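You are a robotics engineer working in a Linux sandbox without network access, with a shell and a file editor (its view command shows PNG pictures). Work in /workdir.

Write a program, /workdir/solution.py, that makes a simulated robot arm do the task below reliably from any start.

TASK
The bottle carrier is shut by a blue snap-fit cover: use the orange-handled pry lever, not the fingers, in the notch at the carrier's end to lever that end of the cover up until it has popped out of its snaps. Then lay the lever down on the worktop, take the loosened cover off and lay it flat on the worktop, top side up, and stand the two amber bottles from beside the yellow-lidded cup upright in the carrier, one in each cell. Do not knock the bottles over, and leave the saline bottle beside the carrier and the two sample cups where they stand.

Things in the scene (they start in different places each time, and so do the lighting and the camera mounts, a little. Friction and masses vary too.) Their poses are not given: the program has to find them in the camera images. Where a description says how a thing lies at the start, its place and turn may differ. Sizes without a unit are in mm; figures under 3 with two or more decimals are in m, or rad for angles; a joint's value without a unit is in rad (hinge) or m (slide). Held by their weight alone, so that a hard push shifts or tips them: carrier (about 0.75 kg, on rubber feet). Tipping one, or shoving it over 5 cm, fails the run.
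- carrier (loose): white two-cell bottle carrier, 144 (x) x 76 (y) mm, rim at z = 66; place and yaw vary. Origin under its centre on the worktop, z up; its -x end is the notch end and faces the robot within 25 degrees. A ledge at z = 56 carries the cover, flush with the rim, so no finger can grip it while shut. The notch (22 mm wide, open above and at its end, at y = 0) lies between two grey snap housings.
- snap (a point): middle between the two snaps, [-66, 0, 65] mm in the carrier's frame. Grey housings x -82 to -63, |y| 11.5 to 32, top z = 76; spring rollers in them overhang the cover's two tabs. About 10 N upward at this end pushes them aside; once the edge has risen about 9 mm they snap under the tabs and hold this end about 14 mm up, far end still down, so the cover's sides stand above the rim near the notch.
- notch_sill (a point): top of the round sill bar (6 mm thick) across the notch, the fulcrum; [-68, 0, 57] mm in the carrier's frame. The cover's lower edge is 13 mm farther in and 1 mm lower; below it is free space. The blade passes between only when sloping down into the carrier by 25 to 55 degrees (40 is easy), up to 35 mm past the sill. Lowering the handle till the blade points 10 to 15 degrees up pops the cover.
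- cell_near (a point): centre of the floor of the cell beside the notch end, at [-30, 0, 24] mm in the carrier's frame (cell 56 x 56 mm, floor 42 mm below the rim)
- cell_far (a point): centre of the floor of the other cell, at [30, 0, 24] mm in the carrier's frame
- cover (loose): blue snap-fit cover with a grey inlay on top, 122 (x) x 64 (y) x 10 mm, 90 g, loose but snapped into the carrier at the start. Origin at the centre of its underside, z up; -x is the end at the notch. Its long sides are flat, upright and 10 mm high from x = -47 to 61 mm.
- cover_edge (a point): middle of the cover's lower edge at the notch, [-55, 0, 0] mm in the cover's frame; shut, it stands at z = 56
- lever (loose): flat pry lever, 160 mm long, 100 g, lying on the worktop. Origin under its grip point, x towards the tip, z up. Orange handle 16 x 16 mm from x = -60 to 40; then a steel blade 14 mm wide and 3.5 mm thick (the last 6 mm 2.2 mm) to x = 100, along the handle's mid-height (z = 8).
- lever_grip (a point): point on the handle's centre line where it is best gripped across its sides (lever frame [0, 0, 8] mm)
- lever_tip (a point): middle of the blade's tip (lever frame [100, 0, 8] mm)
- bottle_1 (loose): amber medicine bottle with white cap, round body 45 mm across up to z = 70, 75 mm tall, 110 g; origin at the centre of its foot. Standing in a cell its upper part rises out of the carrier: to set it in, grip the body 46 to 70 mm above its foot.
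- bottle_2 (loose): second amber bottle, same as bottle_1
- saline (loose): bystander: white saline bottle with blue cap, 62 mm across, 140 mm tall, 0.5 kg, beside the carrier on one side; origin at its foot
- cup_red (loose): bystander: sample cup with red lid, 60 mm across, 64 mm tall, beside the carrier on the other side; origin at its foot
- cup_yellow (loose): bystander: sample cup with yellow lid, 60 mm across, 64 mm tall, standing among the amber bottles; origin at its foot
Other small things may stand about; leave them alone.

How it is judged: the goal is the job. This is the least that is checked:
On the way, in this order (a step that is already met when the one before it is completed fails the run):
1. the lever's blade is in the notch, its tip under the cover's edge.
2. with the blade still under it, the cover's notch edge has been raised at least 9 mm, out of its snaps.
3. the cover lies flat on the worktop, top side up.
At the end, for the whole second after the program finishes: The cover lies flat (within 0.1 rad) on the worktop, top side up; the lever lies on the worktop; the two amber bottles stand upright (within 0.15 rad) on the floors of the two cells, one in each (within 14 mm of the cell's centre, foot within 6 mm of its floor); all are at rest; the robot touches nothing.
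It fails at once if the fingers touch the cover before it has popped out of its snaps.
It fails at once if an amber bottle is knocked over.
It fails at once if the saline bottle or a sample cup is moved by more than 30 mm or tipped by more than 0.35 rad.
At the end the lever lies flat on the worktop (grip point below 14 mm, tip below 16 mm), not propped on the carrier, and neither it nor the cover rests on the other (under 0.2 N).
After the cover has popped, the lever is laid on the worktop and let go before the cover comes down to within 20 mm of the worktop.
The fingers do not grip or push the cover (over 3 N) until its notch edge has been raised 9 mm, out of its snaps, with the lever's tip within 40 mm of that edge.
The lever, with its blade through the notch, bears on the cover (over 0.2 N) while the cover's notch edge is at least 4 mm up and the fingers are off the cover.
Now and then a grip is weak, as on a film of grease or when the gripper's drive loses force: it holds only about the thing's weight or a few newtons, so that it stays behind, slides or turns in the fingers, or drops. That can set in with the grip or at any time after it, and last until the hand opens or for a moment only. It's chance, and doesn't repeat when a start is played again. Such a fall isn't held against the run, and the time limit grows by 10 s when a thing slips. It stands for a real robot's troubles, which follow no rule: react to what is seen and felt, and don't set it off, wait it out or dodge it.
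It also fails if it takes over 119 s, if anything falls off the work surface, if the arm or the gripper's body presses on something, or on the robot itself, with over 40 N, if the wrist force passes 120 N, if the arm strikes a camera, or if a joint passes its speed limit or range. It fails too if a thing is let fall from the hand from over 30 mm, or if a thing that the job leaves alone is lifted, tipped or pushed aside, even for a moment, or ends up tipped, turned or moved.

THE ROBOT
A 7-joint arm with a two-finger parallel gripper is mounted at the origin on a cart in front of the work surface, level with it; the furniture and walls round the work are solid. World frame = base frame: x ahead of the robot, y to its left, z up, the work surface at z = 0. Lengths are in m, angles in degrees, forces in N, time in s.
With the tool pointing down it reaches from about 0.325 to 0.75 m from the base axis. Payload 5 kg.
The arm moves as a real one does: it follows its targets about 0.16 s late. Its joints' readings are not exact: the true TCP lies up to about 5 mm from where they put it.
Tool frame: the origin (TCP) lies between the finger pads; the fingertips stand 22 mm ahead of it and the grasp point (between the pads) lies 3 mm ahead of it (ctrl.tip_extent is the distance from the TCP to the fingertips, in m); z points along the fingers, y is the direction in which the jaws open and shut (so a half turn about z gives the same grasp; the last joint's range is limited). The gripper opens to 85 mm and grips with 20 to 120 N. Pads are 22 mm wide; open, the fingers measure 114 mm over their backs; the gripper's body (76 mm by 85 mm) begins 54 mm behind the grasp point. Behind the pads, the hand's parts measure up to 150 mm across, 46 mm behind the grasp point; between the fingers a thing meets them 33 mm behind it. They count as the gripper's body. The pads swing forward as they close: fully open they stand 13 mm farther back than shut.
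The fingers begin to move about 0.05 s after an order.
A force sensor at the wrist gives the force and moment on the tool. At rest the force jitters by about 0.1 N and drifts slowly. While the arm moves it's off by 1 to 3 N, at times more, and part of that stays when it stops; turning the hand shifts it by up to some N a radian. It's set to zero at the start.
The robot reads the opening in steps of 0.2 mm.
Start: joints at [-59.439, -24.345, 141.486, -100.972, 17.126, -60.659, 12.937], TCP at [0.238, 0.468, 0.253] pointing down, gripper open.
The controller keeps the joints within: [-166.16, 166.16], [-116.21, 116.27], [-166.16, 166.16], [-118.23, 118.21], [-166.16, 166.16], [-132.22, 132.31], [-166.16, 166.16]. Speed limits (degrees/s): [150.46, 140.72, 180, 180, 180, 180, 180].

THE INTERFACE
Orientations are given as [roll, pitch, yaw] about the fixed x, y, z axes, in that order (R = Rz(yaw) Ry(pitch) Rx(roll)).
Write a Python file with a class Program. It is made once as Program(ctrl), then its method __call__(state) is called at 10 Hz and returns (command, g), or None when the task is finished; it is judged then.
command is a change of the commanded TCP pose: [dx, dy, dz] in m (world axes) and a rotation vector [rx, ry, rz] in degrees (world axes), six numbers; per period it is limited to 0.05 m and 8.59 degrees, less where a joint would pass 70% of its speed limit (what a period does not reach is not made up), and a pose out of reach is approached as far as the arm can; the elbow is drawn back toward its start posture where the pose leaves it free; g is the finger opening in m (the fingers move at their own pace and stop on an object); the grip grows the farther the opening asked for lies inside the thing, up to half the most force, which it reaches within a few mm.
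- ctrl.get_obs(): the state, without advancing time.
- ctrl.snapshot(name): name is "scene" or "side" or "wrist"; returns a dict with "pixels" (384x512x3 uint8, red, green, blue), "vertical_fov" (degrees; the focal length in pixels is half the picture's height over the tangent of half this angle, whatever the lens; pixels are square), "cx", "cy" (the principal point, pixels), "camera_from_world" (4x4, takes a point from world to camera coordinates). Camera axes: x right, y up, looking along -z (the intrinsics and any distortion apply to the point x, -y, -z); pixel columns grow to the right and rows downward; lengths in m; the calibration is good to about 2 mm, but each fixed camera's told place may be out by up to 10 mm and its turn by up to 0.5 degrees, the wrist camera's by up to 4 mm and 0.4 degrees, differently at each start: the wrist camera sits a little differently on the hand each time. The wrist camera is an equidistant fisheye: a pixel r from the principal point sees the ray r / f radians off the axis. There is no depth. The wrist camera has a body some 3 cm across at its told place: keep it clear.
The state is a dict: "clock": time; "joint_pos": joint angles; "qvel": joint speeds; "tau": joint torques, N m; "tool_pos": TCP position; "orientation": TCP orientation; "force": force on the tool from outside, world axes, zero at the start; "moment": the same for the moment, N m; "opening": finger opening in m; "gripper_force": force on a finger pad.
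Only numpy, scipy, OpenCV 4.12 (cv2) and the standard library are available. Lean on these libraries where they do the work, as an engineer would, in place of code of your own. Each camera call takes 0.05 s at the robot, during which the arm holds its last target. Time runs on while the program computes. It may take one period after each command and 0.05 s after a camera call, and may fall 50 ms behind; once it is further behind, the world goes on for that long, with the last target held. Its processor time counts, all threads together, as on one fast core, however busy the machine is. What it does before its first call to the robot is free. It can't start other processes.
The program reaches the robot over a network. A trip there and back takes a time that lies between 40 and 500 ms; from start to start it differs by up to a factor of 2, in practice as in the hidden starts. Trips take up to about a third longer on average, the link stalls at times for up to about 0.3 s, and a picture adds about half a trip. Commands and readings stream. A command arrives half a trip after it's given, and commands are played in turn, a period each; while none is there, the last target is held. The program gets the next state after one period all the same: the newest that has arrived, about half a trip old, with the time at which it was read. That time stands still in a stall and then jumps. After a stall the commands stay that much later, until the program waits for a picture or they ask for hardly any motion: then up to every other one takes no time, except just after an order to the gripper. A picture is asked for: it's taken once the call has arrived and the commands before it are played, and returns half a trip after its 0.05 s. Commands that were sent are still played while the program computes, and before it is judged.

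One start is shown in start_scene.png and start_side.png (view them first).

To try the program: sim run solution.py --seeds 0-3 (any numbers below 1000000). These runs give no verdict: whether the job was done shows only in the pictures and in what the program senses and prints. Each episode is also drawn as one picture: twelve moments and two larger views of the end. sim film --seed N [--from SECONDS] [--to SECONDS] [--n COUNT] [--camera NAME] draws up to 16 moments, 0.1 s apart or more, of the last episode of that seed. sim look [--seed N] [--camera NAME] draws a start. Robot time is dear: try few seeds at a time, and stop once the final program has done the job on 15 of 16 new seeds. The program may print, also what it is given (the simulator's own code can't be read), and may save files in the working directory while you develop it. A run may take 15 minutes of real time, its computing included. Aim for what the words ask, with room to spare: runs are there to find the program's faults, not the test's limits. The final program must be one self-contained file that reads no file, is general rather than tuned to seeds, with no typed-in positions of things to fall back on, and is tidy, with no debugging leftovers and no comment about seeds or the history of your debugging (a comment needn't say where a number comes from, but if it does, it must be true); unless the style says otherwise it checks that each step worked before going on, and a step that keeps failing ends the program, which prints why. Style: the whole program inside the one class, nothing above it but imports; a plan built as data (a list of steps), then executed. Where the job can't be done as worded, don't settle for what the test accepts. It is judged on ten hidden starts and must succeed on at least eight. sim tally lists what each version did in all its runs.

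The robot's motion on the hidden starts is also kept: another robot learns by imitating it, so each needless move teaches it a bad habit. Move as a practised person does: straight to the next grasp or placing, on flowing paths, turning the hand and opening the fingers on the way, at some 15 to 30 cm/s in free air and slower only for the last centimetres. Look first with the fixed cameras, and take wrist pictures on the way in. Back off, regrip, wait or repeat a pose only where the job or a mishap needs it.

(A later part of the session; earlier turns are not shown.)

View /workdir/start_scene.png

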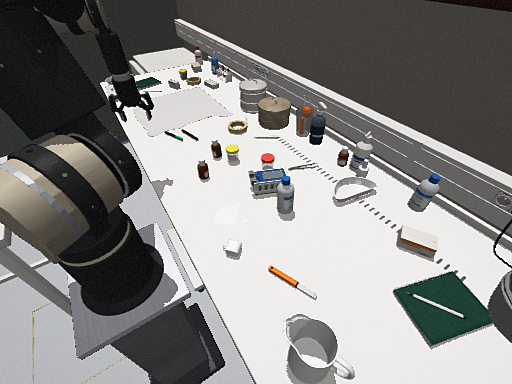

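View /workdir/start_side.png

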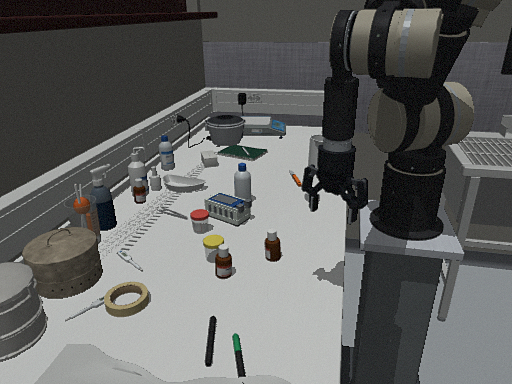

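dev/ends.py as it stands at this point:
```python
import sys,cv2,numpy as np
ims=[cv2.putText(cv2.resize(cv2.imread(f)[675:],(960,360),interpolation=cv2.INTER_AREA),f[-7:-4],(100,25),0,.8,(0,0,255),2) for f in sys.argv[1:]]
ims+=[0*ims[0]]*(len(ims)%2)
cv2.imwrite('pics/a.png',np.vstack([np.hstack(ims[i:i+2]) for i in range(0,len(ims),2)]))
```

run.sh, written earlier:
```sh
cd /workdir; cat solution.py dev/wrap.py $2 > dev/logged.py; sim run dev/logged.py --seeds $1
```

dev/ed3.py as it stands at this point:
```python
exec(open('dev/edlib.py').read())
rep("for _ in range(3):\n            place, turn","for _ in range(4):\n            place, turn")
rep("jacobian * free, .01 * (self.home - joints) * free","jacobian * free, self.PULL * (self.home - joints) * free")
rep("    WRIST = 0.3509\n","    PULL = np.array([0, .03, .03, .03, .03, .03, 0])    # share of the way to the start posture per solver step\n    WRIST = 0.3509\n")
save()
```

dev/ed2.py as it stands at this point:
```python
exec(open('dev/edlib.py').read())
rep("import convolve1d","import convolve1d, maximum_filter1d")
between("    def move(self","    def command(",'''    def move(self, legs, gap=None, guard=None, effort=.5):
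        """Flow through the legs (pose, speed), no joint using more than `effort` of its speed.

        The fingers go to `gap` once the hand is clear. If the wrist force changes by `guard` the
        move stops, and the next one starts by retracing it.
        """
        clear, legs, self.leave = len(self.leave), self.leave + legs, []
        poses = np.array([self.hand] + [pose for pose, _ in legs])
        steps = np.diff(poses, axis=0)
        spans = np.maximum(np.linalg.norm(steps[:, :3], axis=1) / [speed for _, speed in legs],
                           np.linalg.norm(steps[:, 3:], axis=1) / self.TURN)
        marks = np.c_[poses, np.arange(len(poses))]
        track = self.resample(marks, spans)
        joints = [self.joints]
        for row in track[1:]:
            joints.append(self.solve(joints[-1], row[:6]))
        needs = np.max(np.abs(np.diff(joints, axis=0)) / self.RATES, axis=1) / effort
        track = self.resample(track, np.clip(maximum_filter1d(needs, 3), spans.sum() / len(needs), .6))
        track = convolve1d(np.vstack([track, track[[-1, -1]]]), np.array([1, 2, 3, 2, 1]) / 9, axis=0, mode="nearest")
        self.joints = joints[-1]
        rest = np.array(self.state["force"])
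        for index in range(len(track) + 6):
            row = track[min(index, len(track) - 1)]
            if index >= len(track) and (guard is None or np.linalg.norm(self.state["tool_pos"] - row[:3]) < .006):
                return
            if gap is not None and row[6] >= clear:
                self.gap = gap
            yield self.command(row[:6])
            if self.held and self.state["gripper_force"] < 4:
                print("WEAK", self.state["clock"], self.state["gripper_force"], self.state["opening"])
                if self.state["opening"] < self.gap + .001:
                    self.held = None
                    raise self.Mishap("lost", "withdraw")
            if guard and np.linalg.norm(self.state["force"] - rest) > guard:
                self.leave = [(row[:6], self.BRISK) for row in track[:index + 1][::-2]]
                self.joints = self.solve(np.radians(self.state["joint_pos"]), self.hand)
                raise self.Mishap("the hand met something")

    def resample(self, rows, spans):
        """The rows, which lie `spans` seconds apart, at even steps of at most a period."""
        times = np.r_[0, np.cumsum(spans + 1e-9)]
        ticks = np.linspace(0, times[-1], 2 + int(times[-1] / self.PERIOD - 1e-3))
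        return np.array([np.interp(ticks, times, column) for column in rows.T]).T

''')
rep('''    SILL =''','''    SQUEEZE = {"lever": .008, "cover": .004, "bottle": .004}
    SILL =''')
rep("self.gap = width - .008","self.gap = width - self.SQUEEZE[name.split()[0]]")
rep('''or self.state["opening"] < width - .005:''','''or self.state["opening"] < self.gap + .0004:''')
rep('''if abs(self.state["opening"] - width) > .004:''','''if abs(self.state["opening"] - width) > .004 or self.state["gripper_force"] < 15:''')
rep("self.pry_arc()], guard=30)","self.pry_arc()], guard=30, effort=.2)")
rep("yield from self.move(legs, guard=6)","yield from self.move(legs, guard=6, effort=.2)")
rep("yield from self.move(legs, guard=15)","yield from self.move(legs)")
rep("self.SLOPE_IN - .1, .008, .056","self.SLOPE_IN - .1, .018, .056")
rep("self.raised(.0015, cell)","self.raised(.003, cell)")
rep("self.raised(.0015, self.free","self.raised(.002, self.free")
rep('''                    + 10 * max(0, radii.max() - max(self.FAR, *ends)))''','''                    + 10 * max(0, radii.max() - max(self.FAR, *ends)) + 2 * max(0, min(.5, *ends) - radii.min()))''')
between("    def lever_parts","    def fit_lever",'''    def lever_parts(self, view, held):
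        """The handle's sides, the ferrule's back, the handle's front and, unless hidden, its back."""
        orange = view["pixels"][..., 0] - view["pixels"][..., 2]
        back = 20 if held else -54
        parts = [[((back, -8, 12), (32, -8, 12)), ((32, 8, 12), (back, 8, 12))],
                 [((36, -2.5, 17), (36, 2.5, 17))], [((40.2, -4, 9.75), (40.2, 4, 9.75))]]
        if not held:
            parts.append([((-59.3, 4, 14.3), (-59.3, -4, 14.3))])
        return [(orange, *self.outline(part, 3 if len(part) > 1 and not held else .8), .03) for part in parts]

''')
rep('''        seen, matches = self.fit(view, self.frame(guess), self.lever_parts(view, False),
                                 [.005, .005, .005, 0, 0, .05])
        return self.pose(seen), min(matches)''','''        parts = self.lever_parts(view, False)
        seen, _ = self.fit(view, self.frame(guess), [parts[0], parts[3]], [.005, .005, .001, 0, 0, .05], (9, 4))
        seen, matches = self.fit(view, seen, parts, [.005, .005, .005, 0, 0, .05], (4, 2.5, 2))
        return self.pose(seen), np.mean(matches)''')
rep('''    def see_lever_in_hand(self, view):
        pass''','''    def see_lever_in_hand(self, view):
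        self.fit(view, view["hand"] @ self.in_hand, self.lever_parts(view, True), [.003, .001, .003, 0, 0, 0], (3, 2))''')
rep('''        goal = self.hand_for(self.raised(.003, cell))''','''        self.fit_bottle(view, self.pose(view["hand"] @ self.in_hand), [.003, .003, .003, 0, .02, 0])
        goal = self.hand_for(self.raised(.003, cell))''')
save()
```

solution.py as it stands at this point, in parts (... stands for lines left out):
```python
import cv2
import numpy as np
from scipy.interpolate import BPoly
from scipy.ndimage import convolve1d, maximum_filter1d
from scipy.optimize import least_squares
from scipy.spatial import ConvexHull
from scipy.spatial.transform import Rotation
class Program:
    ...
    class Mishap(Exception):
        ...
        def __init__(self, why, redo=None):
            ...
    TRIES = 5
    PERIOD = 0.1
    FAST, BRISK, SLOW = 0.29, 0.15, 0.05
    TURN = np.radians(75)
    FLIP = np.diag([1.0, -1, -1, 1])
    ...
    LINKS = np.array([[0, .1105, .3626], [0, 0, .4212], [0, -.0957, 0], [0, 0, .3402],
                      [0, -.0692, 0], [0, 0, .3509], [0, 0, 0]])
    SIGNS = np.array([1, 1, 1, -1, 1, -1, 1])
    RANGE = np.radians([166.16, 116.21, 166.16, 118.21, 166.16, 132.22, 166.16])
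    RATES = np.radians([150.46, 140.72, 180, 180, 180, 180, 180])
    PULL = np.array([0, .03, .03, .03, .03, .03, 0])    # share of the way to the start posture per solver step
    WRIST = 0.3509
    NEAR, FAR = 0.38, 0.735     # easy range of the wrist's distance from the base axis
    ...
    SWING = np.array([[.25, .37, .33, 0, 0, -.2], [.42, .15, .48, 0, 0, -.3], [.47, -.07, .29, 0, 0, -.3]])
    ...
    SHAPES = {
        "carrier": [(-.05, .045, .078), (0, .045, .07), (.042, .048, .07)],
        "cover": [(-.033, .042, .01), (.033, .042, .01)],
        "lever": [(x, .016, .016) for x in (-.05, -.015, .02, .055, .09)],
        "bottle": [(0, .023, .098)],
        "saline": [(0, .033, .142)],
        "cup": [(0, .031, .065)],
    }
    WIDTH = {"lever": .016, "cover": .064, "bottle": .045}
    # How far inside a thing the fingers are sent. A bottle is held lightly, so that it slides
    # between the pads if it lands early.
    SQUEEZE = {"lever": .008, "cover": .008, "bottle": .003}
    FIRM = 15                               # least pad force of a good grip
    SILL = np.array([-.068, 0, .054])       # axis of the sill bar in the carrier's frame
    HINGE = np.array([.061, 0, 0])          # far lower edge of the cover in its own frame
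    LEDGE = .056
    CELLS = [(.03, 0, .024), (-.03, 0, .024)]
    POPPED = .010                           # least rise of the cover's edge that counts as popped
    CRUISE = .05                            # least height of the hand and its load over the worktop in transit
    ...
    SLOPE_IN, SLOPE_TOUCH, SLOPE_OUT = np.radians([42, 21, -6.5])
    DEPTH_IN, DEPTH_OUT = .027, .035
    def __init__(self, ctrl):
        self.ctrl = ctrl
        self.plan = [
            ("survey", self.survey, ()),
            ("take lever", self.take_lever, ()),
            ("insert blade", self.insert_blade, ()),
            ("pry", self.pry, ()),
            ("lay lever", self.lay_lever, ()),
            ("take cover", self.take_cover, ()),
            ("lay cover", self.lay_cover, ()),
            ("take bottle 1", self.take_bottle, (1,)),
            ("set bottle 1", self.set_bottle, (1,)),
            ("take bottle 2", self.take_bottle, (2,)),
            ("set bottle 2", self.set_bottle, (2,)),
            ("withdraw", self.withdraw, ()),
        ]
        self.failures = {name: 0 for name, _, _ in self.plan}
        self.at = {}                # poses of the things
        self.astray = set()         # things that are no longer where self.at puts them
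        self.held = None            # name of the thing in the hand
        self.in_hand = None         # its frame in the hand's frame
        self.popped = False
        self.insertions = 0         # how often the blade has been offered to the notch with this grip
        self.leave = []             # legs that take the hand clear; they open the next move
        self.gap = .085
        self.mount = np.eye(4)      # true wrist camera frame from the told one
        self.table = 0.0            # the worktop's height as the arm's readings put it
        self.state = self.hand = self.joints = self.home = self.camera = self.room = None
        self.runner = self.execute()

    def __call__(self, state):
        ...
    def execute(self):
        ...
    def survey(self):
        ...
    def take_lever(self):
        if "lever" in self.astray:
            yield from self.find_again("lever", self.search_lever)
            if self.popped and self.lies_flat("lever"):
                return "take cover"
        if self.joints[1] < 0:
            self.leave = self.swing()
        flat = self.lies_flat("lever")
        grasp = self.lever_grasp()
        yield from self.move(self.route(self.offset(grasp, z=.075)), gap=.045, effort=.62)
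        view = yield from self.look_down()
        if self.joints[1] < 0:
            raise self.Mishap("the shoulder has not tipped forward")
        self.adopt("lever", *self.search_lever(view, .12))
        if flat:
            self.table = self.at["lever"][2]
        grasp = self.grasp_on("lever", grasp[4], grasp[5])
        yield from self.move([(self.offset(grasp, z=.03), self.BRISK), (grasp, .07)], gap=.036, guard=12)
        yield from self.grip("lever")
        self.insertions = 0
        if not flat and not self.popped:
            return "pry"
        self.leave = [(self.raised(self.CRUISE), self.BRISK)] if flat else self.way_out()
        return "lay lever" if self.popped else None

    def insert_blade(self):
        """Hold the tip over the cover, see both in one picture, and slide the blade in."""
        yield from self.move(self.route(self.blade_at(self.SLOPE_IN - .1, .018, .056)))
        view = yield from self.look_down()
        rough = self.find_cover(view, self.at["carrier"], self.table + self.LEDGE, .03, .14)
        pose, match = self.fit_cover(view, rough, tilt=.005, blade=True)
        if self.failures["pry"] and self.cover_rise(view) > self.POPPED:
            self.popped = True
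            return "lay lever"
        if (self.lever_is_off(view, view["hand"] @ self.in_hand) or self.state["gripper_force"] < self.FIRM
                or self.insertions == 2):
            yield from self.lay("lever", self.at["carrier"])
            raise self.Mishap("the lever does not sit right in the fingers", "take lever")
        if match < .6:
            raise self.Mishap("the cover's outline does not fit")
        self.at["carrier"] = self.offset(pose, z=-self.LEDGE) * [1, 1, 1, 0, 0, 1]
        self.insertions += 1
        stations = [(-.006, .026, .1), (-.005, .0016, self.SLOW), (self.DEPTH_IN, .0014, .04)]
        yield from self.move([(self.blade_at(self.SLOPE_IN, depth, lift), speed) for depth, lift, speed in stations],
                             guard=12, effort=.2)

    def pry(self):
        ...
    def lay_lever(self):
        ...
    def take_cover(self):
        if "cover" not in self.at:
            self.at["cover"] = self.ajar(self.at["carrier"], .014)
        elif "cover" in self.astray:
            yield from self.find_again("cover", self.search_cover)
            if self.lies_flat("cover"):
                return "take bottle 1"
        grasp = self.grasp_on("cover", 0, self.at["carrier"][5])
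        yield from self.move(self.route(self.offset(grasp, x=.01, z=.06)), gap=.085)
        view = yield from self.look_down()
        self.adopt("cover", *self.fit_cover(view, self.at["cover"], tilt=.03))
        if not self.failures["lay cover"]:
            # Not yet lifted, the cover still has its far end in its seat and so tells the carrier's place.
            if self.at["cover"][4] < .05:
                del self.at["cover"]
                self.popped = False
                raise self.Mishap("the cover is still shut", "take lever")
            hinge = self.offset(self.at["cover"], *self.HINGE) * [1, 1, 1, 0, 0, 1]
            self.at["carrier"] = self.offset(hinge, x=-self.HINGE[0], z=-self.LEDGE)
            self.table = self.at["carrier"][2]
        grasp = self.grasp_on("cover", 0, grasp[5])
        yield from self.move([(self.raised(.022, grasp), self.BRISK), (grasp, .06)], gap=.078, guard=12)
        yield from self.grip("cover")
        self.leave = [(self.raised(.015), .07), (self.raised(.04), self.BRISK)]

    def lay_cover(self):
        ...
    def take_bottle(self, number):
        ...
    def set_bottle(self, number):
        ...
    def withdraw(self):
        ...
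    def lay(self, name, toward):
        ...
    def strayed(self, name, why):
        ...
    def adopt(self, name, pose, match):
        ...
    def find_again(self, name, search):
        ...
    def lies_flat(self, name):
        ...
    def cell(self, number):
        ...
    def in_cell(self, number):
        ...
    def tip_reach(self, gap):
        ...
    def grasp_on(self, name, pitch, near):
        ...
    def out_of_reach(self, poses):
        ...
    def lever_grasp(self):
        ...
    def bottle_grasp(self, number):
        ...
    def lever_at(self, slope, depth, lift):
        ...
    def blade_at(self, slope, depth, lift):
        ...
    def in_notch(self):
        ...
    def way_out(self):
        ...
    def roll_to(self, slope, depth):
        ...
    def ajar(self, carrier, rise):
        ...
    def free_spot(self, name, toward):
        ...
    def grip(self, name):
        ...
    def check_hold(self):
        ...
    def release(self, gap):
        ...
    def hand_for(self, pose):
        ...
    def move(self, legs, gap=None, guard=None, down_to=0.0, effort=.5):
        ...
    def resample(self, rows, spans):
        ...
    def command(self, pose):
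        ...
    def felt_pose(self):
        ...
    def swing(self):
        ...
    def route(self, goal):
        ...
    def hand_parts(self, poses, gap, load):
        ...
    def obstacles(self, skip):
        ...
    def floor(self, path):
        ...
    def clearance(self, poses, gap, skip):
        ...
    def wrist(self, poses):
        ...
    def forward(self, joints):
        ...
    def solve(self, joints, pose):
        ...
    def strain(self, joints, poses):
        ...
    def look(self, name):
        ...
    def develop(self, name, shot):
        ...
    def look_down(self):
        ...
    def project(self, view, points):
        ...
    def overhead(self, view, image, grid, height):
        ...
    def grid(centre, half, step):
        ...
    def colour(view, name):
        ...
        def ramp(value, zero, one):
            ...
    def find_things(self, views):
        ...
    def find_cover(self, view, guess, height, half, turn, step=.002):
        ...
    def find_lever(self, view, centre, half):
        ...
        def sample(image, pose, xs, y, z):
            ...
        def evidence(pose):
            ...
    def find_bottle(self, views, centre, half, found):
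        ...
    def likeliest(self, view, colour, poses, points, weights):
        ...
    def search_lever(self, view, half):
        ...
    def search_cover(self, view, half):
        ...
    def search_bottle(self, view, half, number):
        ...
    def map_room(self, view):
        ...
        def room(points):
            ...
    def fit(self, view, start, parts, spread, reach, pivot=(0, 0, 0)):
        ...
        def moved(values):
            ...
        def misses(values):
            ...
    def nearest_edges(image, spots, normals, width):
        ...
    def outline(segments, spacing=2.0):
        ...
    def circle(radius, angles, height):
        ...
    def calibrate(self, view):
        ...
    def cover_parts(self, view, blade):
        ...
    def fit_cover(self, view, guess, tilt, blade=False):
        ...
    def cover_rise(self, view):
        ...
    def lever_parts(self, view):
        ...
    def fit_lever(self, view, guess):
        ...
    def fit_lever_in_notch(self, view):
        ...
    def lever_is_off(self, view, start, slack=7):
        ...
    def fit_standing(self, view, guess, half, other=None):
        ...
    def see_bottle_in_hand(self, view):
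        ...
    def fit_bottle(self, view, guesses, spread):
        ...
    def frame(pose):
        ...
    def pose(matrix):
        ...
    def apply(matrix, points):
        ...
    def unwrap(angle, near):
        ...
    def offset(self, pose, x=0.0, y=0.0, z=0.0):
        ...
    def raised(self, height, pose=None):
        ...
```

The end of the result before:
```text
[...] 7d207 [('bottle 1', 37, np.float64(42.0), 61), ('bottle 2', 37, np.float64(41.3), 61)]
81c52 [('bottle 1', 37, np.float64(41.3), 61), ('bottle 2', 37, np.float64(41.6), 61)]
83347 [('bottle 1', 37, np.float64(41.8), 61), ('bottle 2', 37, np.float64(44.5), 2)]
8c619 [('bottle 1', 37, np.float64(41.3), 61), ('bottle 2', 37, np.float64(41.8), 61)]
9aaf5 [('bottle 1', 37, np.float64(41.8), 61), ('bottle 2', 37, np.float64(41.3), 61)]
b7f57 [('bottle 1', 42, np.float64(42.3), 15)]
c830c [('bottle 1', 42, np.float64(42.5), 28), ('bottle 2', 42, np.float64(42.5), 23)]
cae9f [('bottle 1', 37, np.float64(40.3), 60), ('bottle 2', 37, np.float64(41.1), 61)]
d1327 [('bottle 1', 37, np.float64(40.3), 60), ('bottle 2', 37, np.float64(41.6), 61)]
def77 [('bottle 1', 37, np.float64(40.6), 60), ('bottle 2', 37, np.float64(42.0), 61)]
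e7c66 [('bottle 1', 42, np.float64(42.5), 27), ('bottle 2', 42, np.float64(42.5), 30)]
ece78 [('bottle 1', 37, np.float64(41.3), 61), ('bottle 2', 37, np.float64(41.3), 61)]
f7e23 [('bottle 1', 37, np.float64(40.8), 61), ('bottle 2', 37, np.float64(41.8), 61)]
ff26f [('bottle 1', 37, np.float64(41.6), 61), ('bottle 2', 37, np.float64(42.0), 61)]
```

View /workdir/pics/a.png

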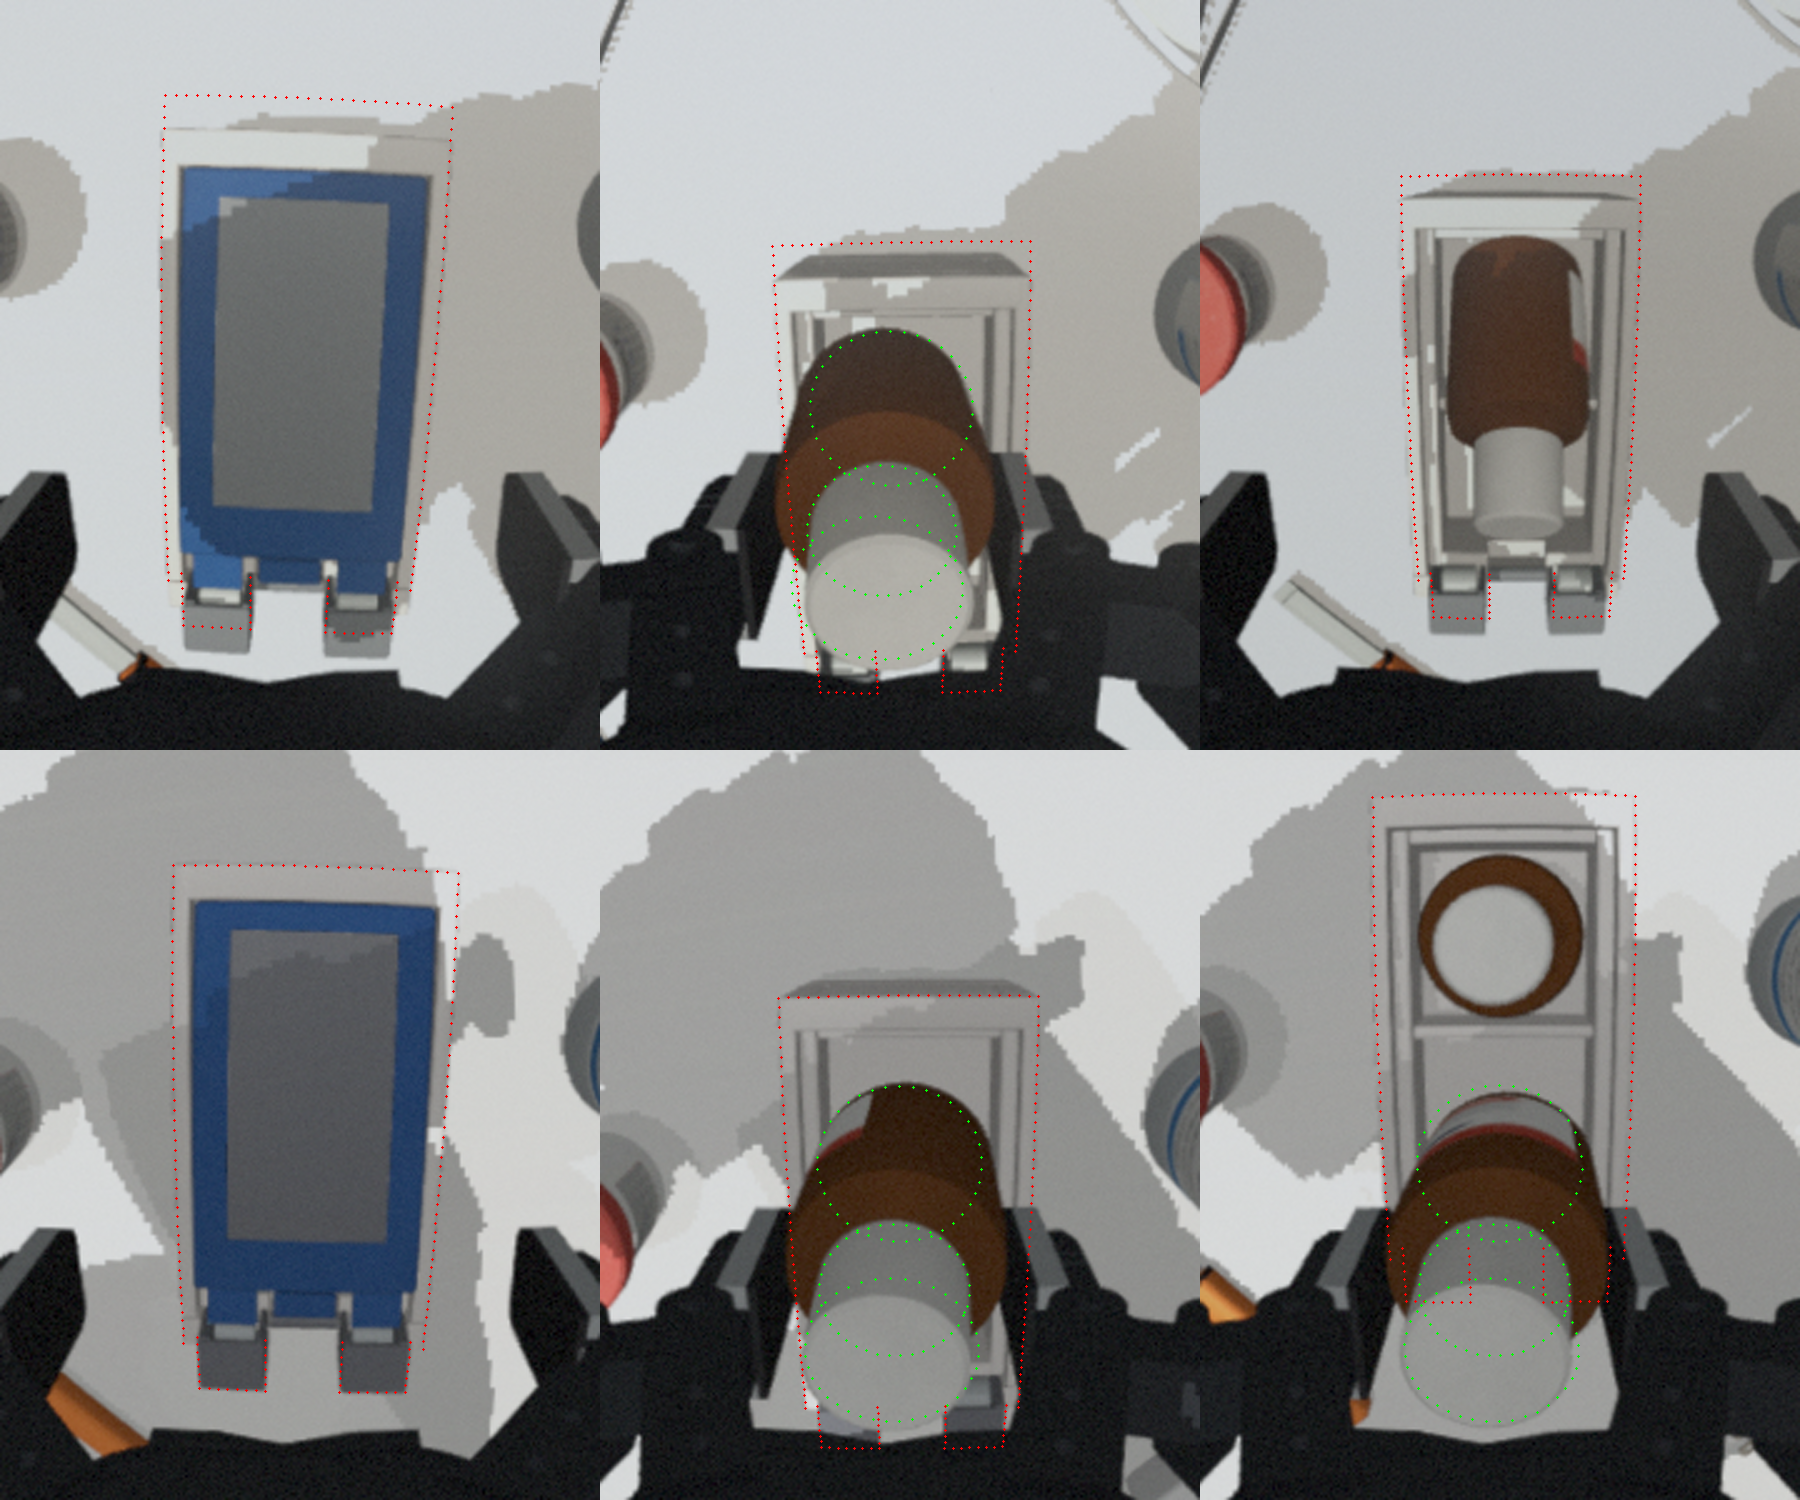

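```bash
cd /workdir && cat > dev/ed20.py <<'EOF'
exec(open('dev/edlib.py').read())
rep('"bottle": .003}','"bottle": .004}')
rep('''        self.adopt("cover", *self.fit_cover(view, self.at["cover"], tilt=.03))
''','''        rough = self.find_cover(view, self.at["cover"], self.at["cover"][2], .04, .14)
        rough[3:5] = self.at["cover"][3:5]
        self.adopt("cover", *self.fit_cover(view, rough, tilt=.03))
''')
save()
EOF
python3 dev/ed20.py; cat > dev/t24.py <<'EOF'
exec(open('dev/ld.py').read())
import glob
for f in sorted(glob.glob('data/q_*')):
    L,P=load(f[7:12]);q=[q for q in P if q['step']=='take cover'][0];p,v=restore(q);c=p.at['cover']
    r=p.find_cover(v,c,c[2],.04,.14);r[3:5]=c[3:5];a,m=p.fit_cover(v,r,.03);b,n=p.fit_cover(v,c,.03);print(f[7:12],(a-c)*[1e3,1e3,1e3,57,57,57],round(m,2),'old',(b-a)[:3]*1e3,round(n,2))
EOF
python3 dev/t24.py; bash dev/run.sh 308 dev/i2.py
```

```text
1e7e5 [ 0.    0.16 -0.76 -0.24 -0.62  0.12] 1.0 old [0. 0. 0.] 1.0
26dd2 [ 1.9  -0.09 -1.04 -0.22 -1.48 -0.35] 1.0 old [0. 0. 0.] 1.0
526f8 [ 1.42 -0.87 -0.66 -1.23 -0.9  -0.22] 1.0 old [ 0.  0. -0.] 1.0
63a72 [ 1.89  0.27 -0.92  0.18 -1.02 -0.52] 1.0 old [-0. -0.  0.] 1.0
7d207 [-0.06 -0.17 -0.83 -0.16 -0.92  0.2 ] 1.0 old [0. 0. 0.] 1.0
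81c52 [-0.84  0.5  -0.33 -0.51 -0.81  1.06] 1.0 old [0. 0. 0.] 1.0
83347 [ 0.02  0.03 -0.52 -0.54 -1.31  0.06] 1.0 old [0. 0. 0.] 1.0
8c619 [ 0.03 -2.88 -0.46 -1.07 -0.82  2.66] 1.0 old [-0.    0.01 -0.01] 1.0
9aaf5 [ 0.07 -0.23 -1.03  0.5  -0.79  0.16] 1.0 old [0. 0. 0.] 1.0
b7f57 [-9.28  1.02 -0.98  0.2  -1.3  -1.17] 1.0 old [ 9.5  -0.22 -0.9 ] 0.73
c830c [ 1.86 -0.43 -0.43  0.64 -1.19 -0.56] 1.0 old [0. 0. 0.] 1.0
cae9f [-0.08 -0.01 -0.85  0.36 -0.94  0.2 ] 1.0 old [0. 0. 0.] 1.0
d1327 [ 0.42  0.   -0.32 -0.41 -0.85  0.04] 1.0 old [0. 0. 0.] 1.0
def77 [ 0.   -0.92 -0.51 -0.14 -1.07  0.32] 1.0 old [0. 0. 0.] 1.0
e7c66 [ 0.14 -2.21 -0.46 -0.05 -0.85  1.87] 1.0 old [-0. -0. -0.] 1.0
ece78 [ 0.83 -0.25 -0.91  0.8  -1.1   0.38] 1.0 old [-0.  0. -0.] 1.0
f7e23 [ 0.39 -0.34 -0.46 -0.49 -1.24  0.24] 1.0 old [0. 0. 0.] 1.0
ff26f [-0.15  0.66 -1.27 -0.08 -0.94  0.26] 1.0 old [0. 0. 0.] 1.0
seed 308: ran (52.93 s, 0.49 s of it while the program computed)
  peaks (forces smoothed over 0.04 s; joint_speed as a share of its limit): {'wrist_N': 102.5, 'joint_speed': 0.55}
  printed:
      0.0 survey
      0.8 take lever
    log b7f57
      7.7 insert blade
      12.8 pry
        rise 13.7
    16.7 s, pry: the cover has not popped
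      16.7 insert blade
        rise 10.0
      19.8 lay lever
      23.1 take cover
      26.3 lay cover
      29.5 take bottle 1
      32.9 set bottle 1
      37.1 take bottle 2
      41.4 set bottle 2
          WEAK 41.6 bottle 2 11.721986631746404 0.043011
    42.0 s, set bottle 2: bottle 2 has slipped out of the fingers
      42.0 take bottle 2
      45.9 set bottle 2
      50.6 withdraw
    Done.
seed 308 drawn, picture: /workdir/pics/film_83_308.png
1 run
```

```bash
cd /workdir && sed -i 's/self.cover_rise(view) > self.POPPED:/self.cover_rise(view) > .7 * self.POPPED:/' solution.py && grep -n "POPPED" solution.py; python3 -m pyflakes solution.py; sim run solution.py --seeds 400-407 | tee dev/last.txt | grep -v "drawn\|printed"; python3 dev/ends.py $(grep -o '/workdir/pics/film[^ ]*png' dev/last.txt); sim tally | tail -1
```

View /workdir/pics/a.png

```text
63:    POPPED = .010                           # least rise of the cover's edge that counts as popped
165:        if self.failures["pry"] and self.cover_rise(view) > .7 * self.POPPED:
184:        self.popped = rise > self.POPPED
185:        if self.lever_is_off(view, view["hand"] @ self.in_hand) or .003 < rise <= self.POPPED:
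seed 400: ran (49.19 s, 0.24 s of it while the program computed)
  peaks (forces smoothed over 0.04 s; joint_speed as a share of its limit): {'wrist_N': 34.24, 'joint_speed': 0.51}
    Done.
seed 401: ran (49.34 s, 0.24 s of it while the program computed)
  peaks (forces smoothed over 0.04 s; joint_speed as a share of its limit): {'wrist_N': 28.56, 'joint_speed': 0.49}
    Done.
seed 402: ran (46.14 s, 0.25 s of it while the program computed)
  peaks (forces smoothed over 0.04 s; joint_speed as a share of its limit): {'wrist_N': 36.63, 'joint_speed': 0.5}
    Done.
seed 403: ran (43.8 s, 0.28 s of it while the program computed)
  peaks (forces smoothed over 0.04 s; joint_speed as a share of its limit): {'wrist_N': 31.36, 'joint_speed': 0.49}
    Done.
seed 404: ran (46.15 s, 0.23 s of it while the program computed)
  peaks (forces smoothed over 0.04 s; joint_speed as a share of its limit): {'wrist_N': 24.31, 'joint_speed': 0.49}
    Done.
seed 405: ran (46.98 s, 0.26 s of it while the program computed)
  peaks (forces smoothed over 0.04 s; joint_speed as a share of its limit): {'wrist_N': 28.76, 'joint_speed': 0.49}
    Done.
seed 406: ran (53.69 s, 0.3 s of it while the program computed)
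  peaks (forces smoothed over 0.04 s; joint_speed as a share of its limit): {'wrist_N': 43.47, 'joint_speed': 0.52}
    23.3 s, lay cover: cover has slipped out of the fingers
    Done.
seed 407: ran (46.78 s, 0.21 s of it while the program computed)
  peaks (forces smoothed over 0.04 s; joint_speed as a share of its limit): {'wrist_N': 31.52, 'joint_speed': 0.49}
    Done.
8 run
version 22, solution.py as it stands: 8 runs, on seeds 400-407; peak wrist force 44 N, highest fall 2 mm, largest shift of a thing to be left alone 0 mm
```

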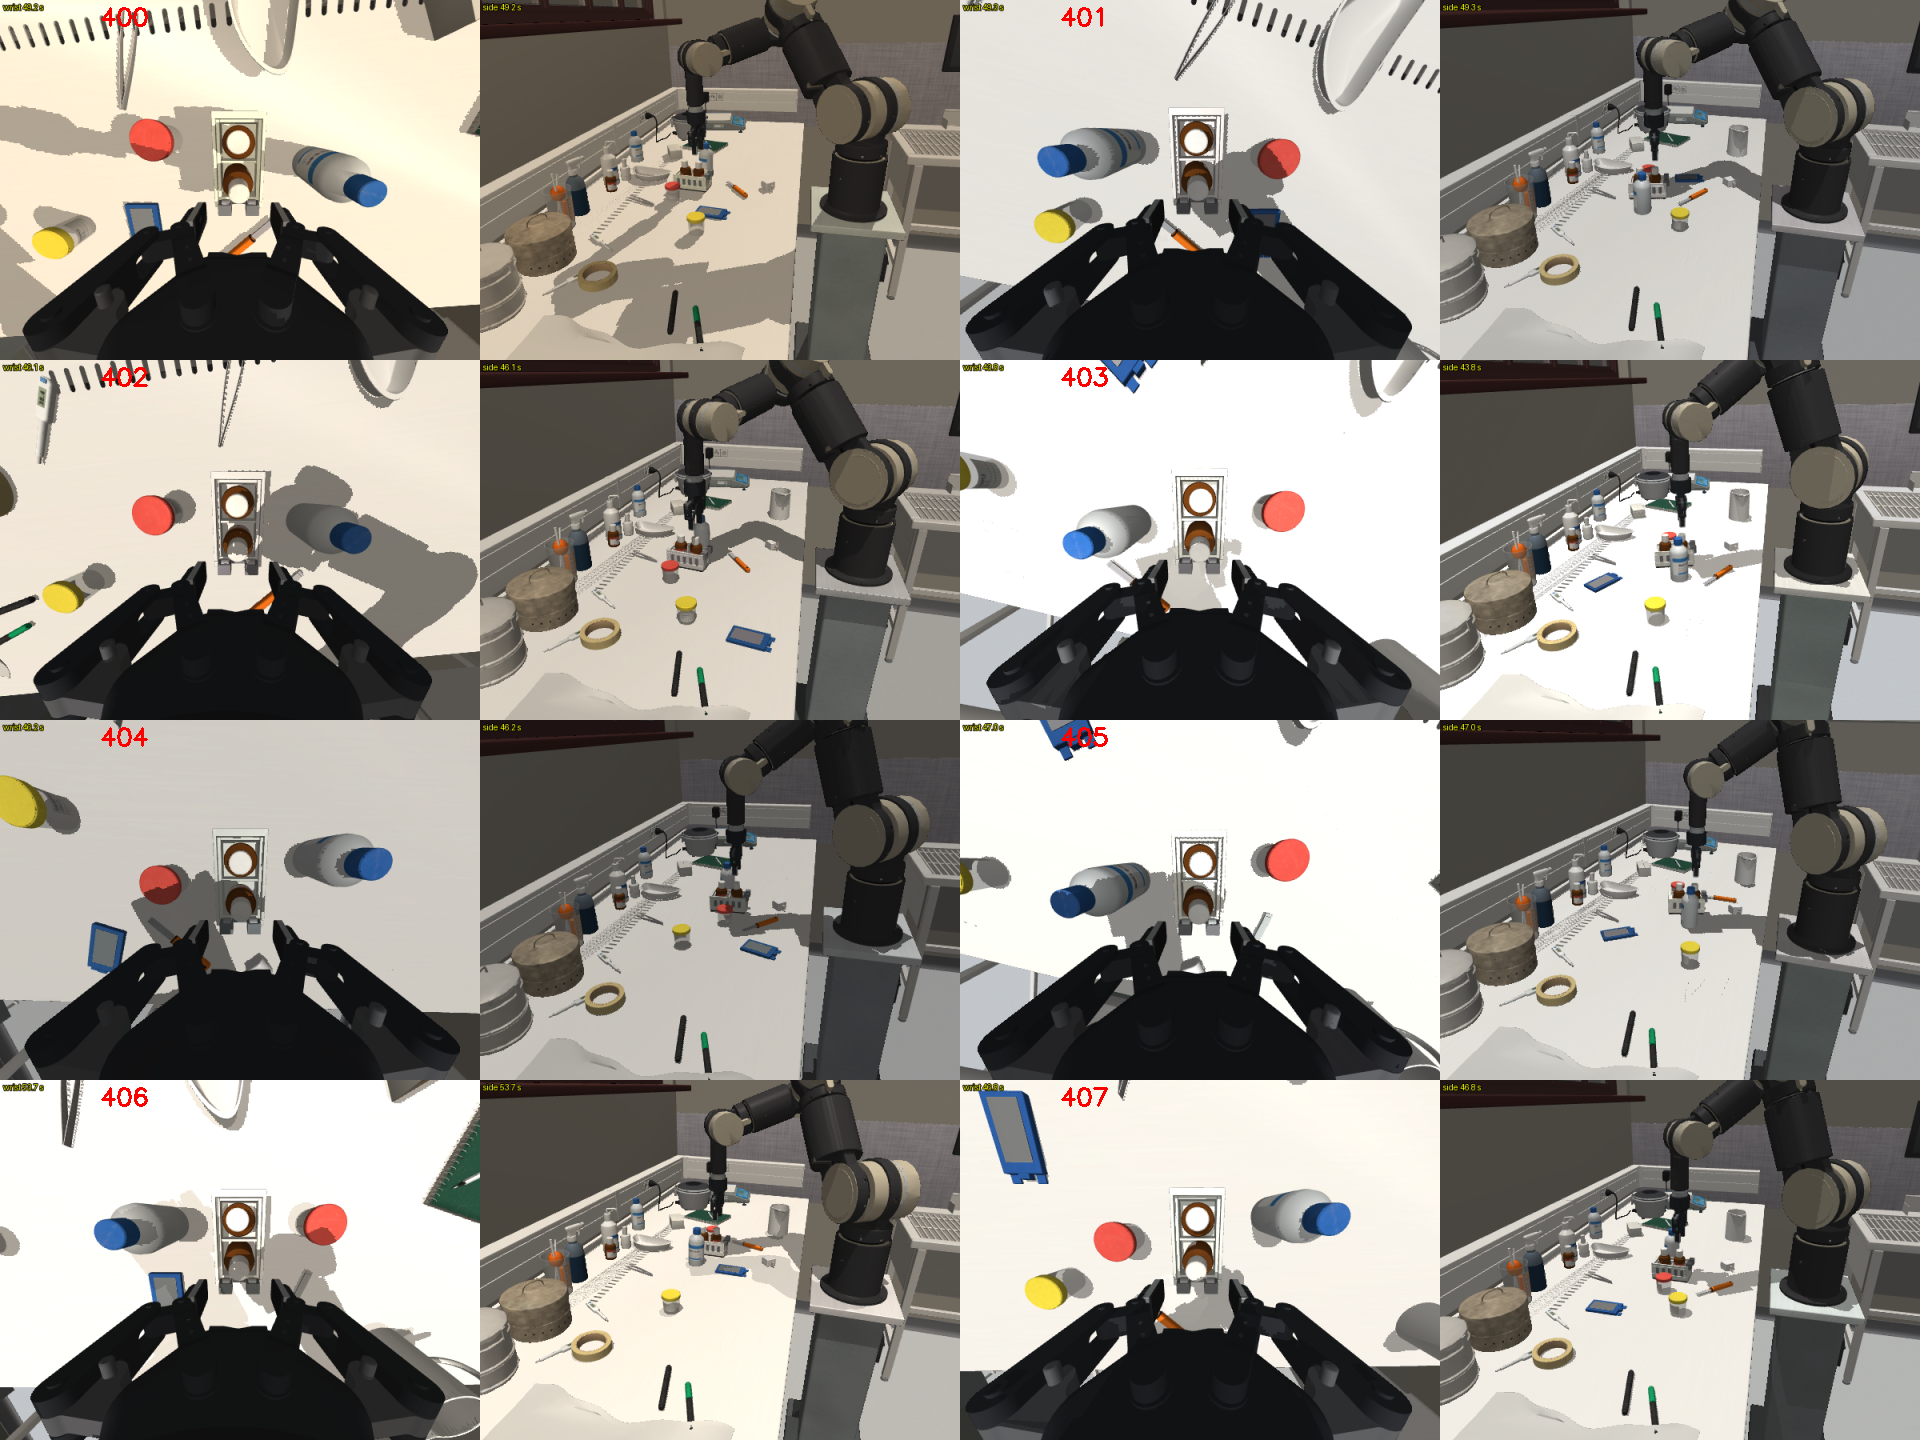

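```bash
cd /workdir && sim run solution.py --seeds 408-415 | tee dev/last.txt | grep -v "drawn\|printed"; python3 dev/ends.py $(grep -o '/workdir/pics/film[^ ]*png' dev/last.txt); sim tally
```

View /workdir/pics/a.png

```text
seed 408: ran (45.23 s, 0.28 s of it while the program computed)
  peaks (forces smoothed over 0.04 s; joint_speed as a share of its limit): {'wrist_N': 22.76, 'joint_speed': 0.48}
    Done.
seed 409: ran (51.31 s, 0.29 s of it while the program computed)
  peaks (forces smoothed over 0.04 s; joint_speed as a share of its limit): {'wrist_N': 44.2, 'joint_speed': 0.54}
    8.0 s, insert blade: lever has slipped out of the fingers
    Done.
seed 410: ran (43.23 s, 0.22 s of it while the program computed)
  peaks (forces smoothed over 0.04 s; joint_speed as a share of its limit): {'wrist_N': 30.44, 'joint_speed': 0.49}
    Done.
seed 411: ran (50.78 s, 0.21 s of it while the program computed)
  peaks (forces smoothed over 0.04 s; joint_speed as a share of its limit): {'wrist_N': 23.02, 'joint_speed': 0.49}
    Done.
seed 412: ran (43.78 s, 0.25 s of it while the program computed)
  peaks (forces smoothed over 0.04 s; joint_speed as a share of its limit): {'wrist_N': 23.52, 'joint_speed': 0.47}
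    Done.
seed 413: ran (44.16 s, 0.22 s of it while the program computed)
  peaks (forces smoothed over 0.04 s; joint_speed as a share of its limit): {'wrist_N': 40.48, 'joint_speed': 0.49}
    Done.
seed 414: ran (46.99 s, 0.34 s of it while the program computed)
  peaks (forces smoothed over 0.04 s; joint_speed as a share of its limit): {'wrist_N': 22.0, 'joint_speed': 0.49}
    Done.
seed 415: ran (44.23 s, 0.26 s of it while the program computed)
  peaks (forces smoothed over 0.04 s; joint_speed as a share of its limit): {'wrist_N': 41.92, 'joint_speed': 0.5}
    Done.
8 run
versions 1-10: 31 runs
version 11, dev/logged.py: 1 runs, on seeds 12; peak wrist force 48 N, highest fall 33 mm, largest shift of a thing to be left alone 0 mm
version 12, dev/logged.py: 2 runs, on seeds 18-19; peak wrist force 40 N, highest fall 2 mm, largest shift of a thing to be left alone 0 mm
version 13, solution.py: 16 runs, on seeds 100-115; peak wrist force 49 N, highest fall 2 mm, largest shift of a thing to be left alone 21 mm
version 14, dev/logged.py: 3 runs, on seeds 101,110,115; peak wrist force 45 N, highest fall 1 mm, largest shift of a thing to be left alone 0 mm
version 15, solution.py: 8 runs, on seeds 200-207; peak wrist force 103 N, highest fall 2 mm, largest shift of a thing to be left alone 0 mm
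version 16, dev/logged.py: 1 runs, on seeds 205; peak wrist force 78 N, highest fall 1 mm, largest shift of a thing to be left alone 0 mm
version 17, solution.py: 16 runs, on seeds 300-315; peak wrist force 45 N, highest fall 47 mm, largest shift of a thing to be left alone 0 mm
version 18, dev/logged.py: 2 runs, on seeds 314-315; peak wrist force 28 N, highest fall 2 mm, largest shift of a thing to be left alone 0 mm
version 19, dev/logged.py: 1 runs, on seeds 308; peak wrist force 44 N, highest fall 6 mm, largest shift of a thing to be left alone 0 mm
version 20, dev/logged.py: 1 runs, on seeds 313; peak wrist force 30 N, highest fall 1 mm, largest shift of a thing to be left alone 0 mm
version 21, dev/logged.py: 1 runs, on seeds 308; peak wrist force 102 N, highest fall 1 mm, largest shift of a thing to be left alone 0 mm
version 22, solution.py as it stands: 16 runs, on seeds 400-415; peak wrist force 44 N, highest fall 2 mm, largest shift of a thing to be left alone 0 mm
```

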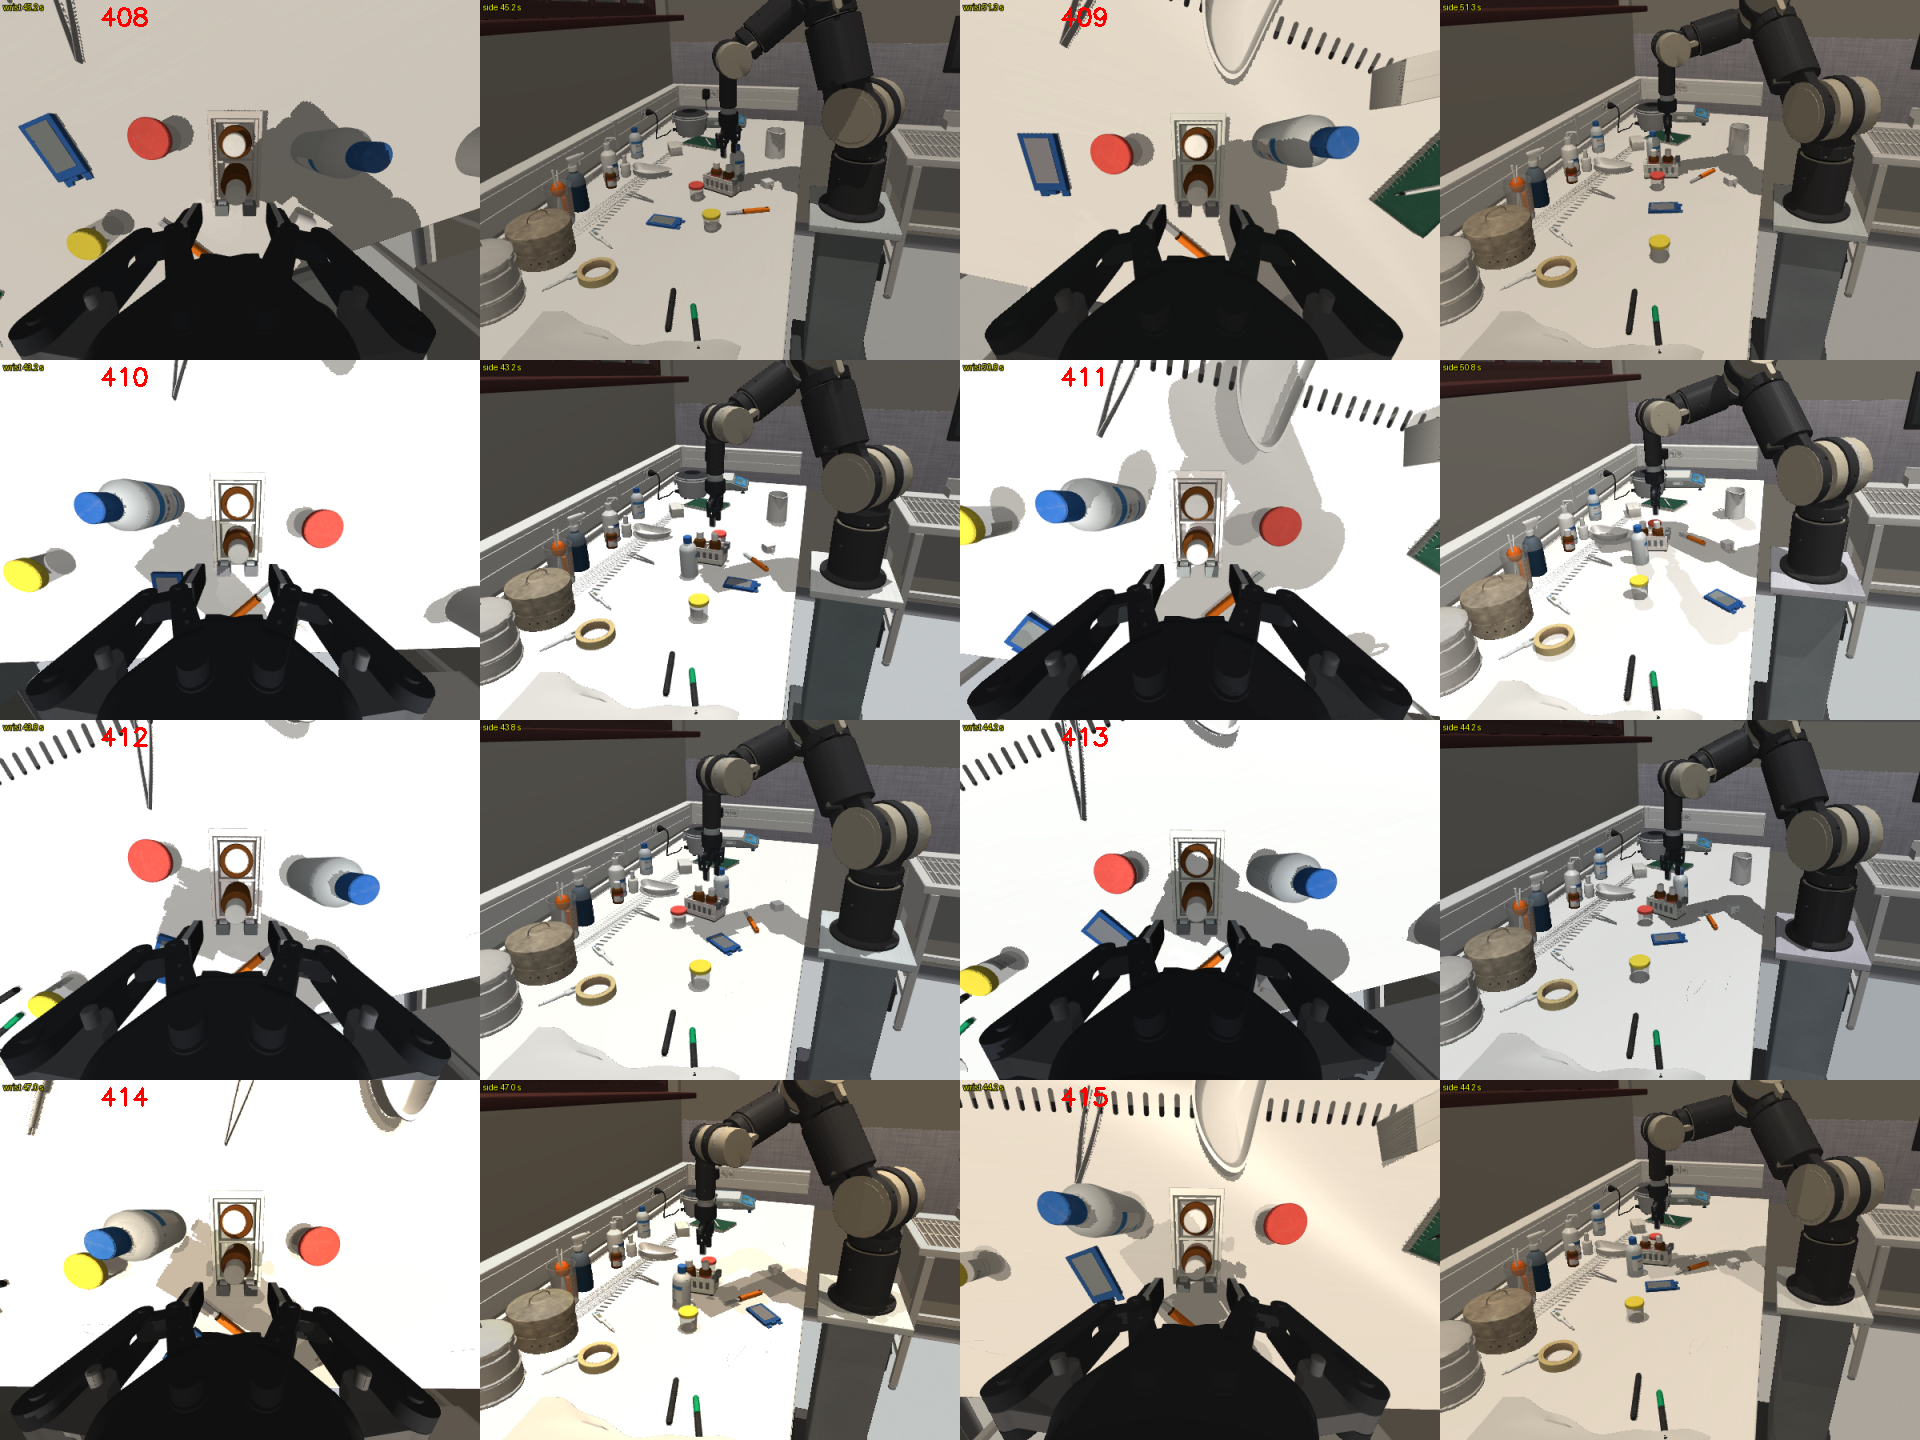

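```bash
cd /workdir && sim tally | tail -80; python -m pyflakes solution.py; wc -l solution.py; grep -n -i -E "seed|debug|open\(" solution.py
```

```text
versions 1-10: 31 runs
version 11, dev/logged.py: 1 runs, on seeds 12; peak wrist force 48 N, highest fall 33 mm, largest shift of a thing to be left alone 0 mm
version 12, dev/logged.py: 2 runs, on seeds 18-19; peak wrist force 40 N, highest fall 2 mm, largest shift of a thing to be left alone 0 mm
version 13, solution.py: 16 runs, on seeds 100-115; peak wrist force 49 N, highest fall 2 mm, largest shift of a thing to be left alone 21 mm
version 14, dev/logged.py: 3 runs, on seeds 101,110,115; peak wrist force 45 N, highest fall 1 mm, largest shift of a thing to be left alone 0 mm
version 15, solution.py: 8 runs, on seeds 200-207; peak wrist force 103 N, highest fall 2 mm, largest shift of a thing to be left alone 0 mm
version 16, dev/logged.py: 1 runs, on seeds 205; peak wrist force 78 N, highest fall 1 mm, largest shift of a thing to be left alone 0 mm
version 17, solution.py: 16 runs, on seeds 300-315; peak wrist force 45 N, highest fall 47 mm, largest shift of a thing to be left alone 0 mm
version 18, dev/logged.py: 2 runs, on seeds 314-315; peak wrist force 28 N, highest fall 2 mm, largest shift of a thing to be left alone 0 mm
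version 19, dev/logged.py: 1 runs, on seeds 308; peak wrist force 44 N, highest fall 6 mm, largest shift of a thing to be left alone 0 mm
version 20, dev/logged.py: 1 runs, on seeds 313; peak wrist force 30 N, highest fall 1 mm, largest shift of a thing to be left alone 0 mm
version 21, dev/logged.py: 1 runs, on seeds 308; peak wrist force 102 N, highest fall 1 mm, largest shift of a thing to be left alone 0 mm
version 22, solution.py as it stands: 16 runs, on seeds 400-415; peak wrist force 44 N, highest fall 2 mm, largest shift of a thing to be left alone 0 mm
1105 solution.py
```

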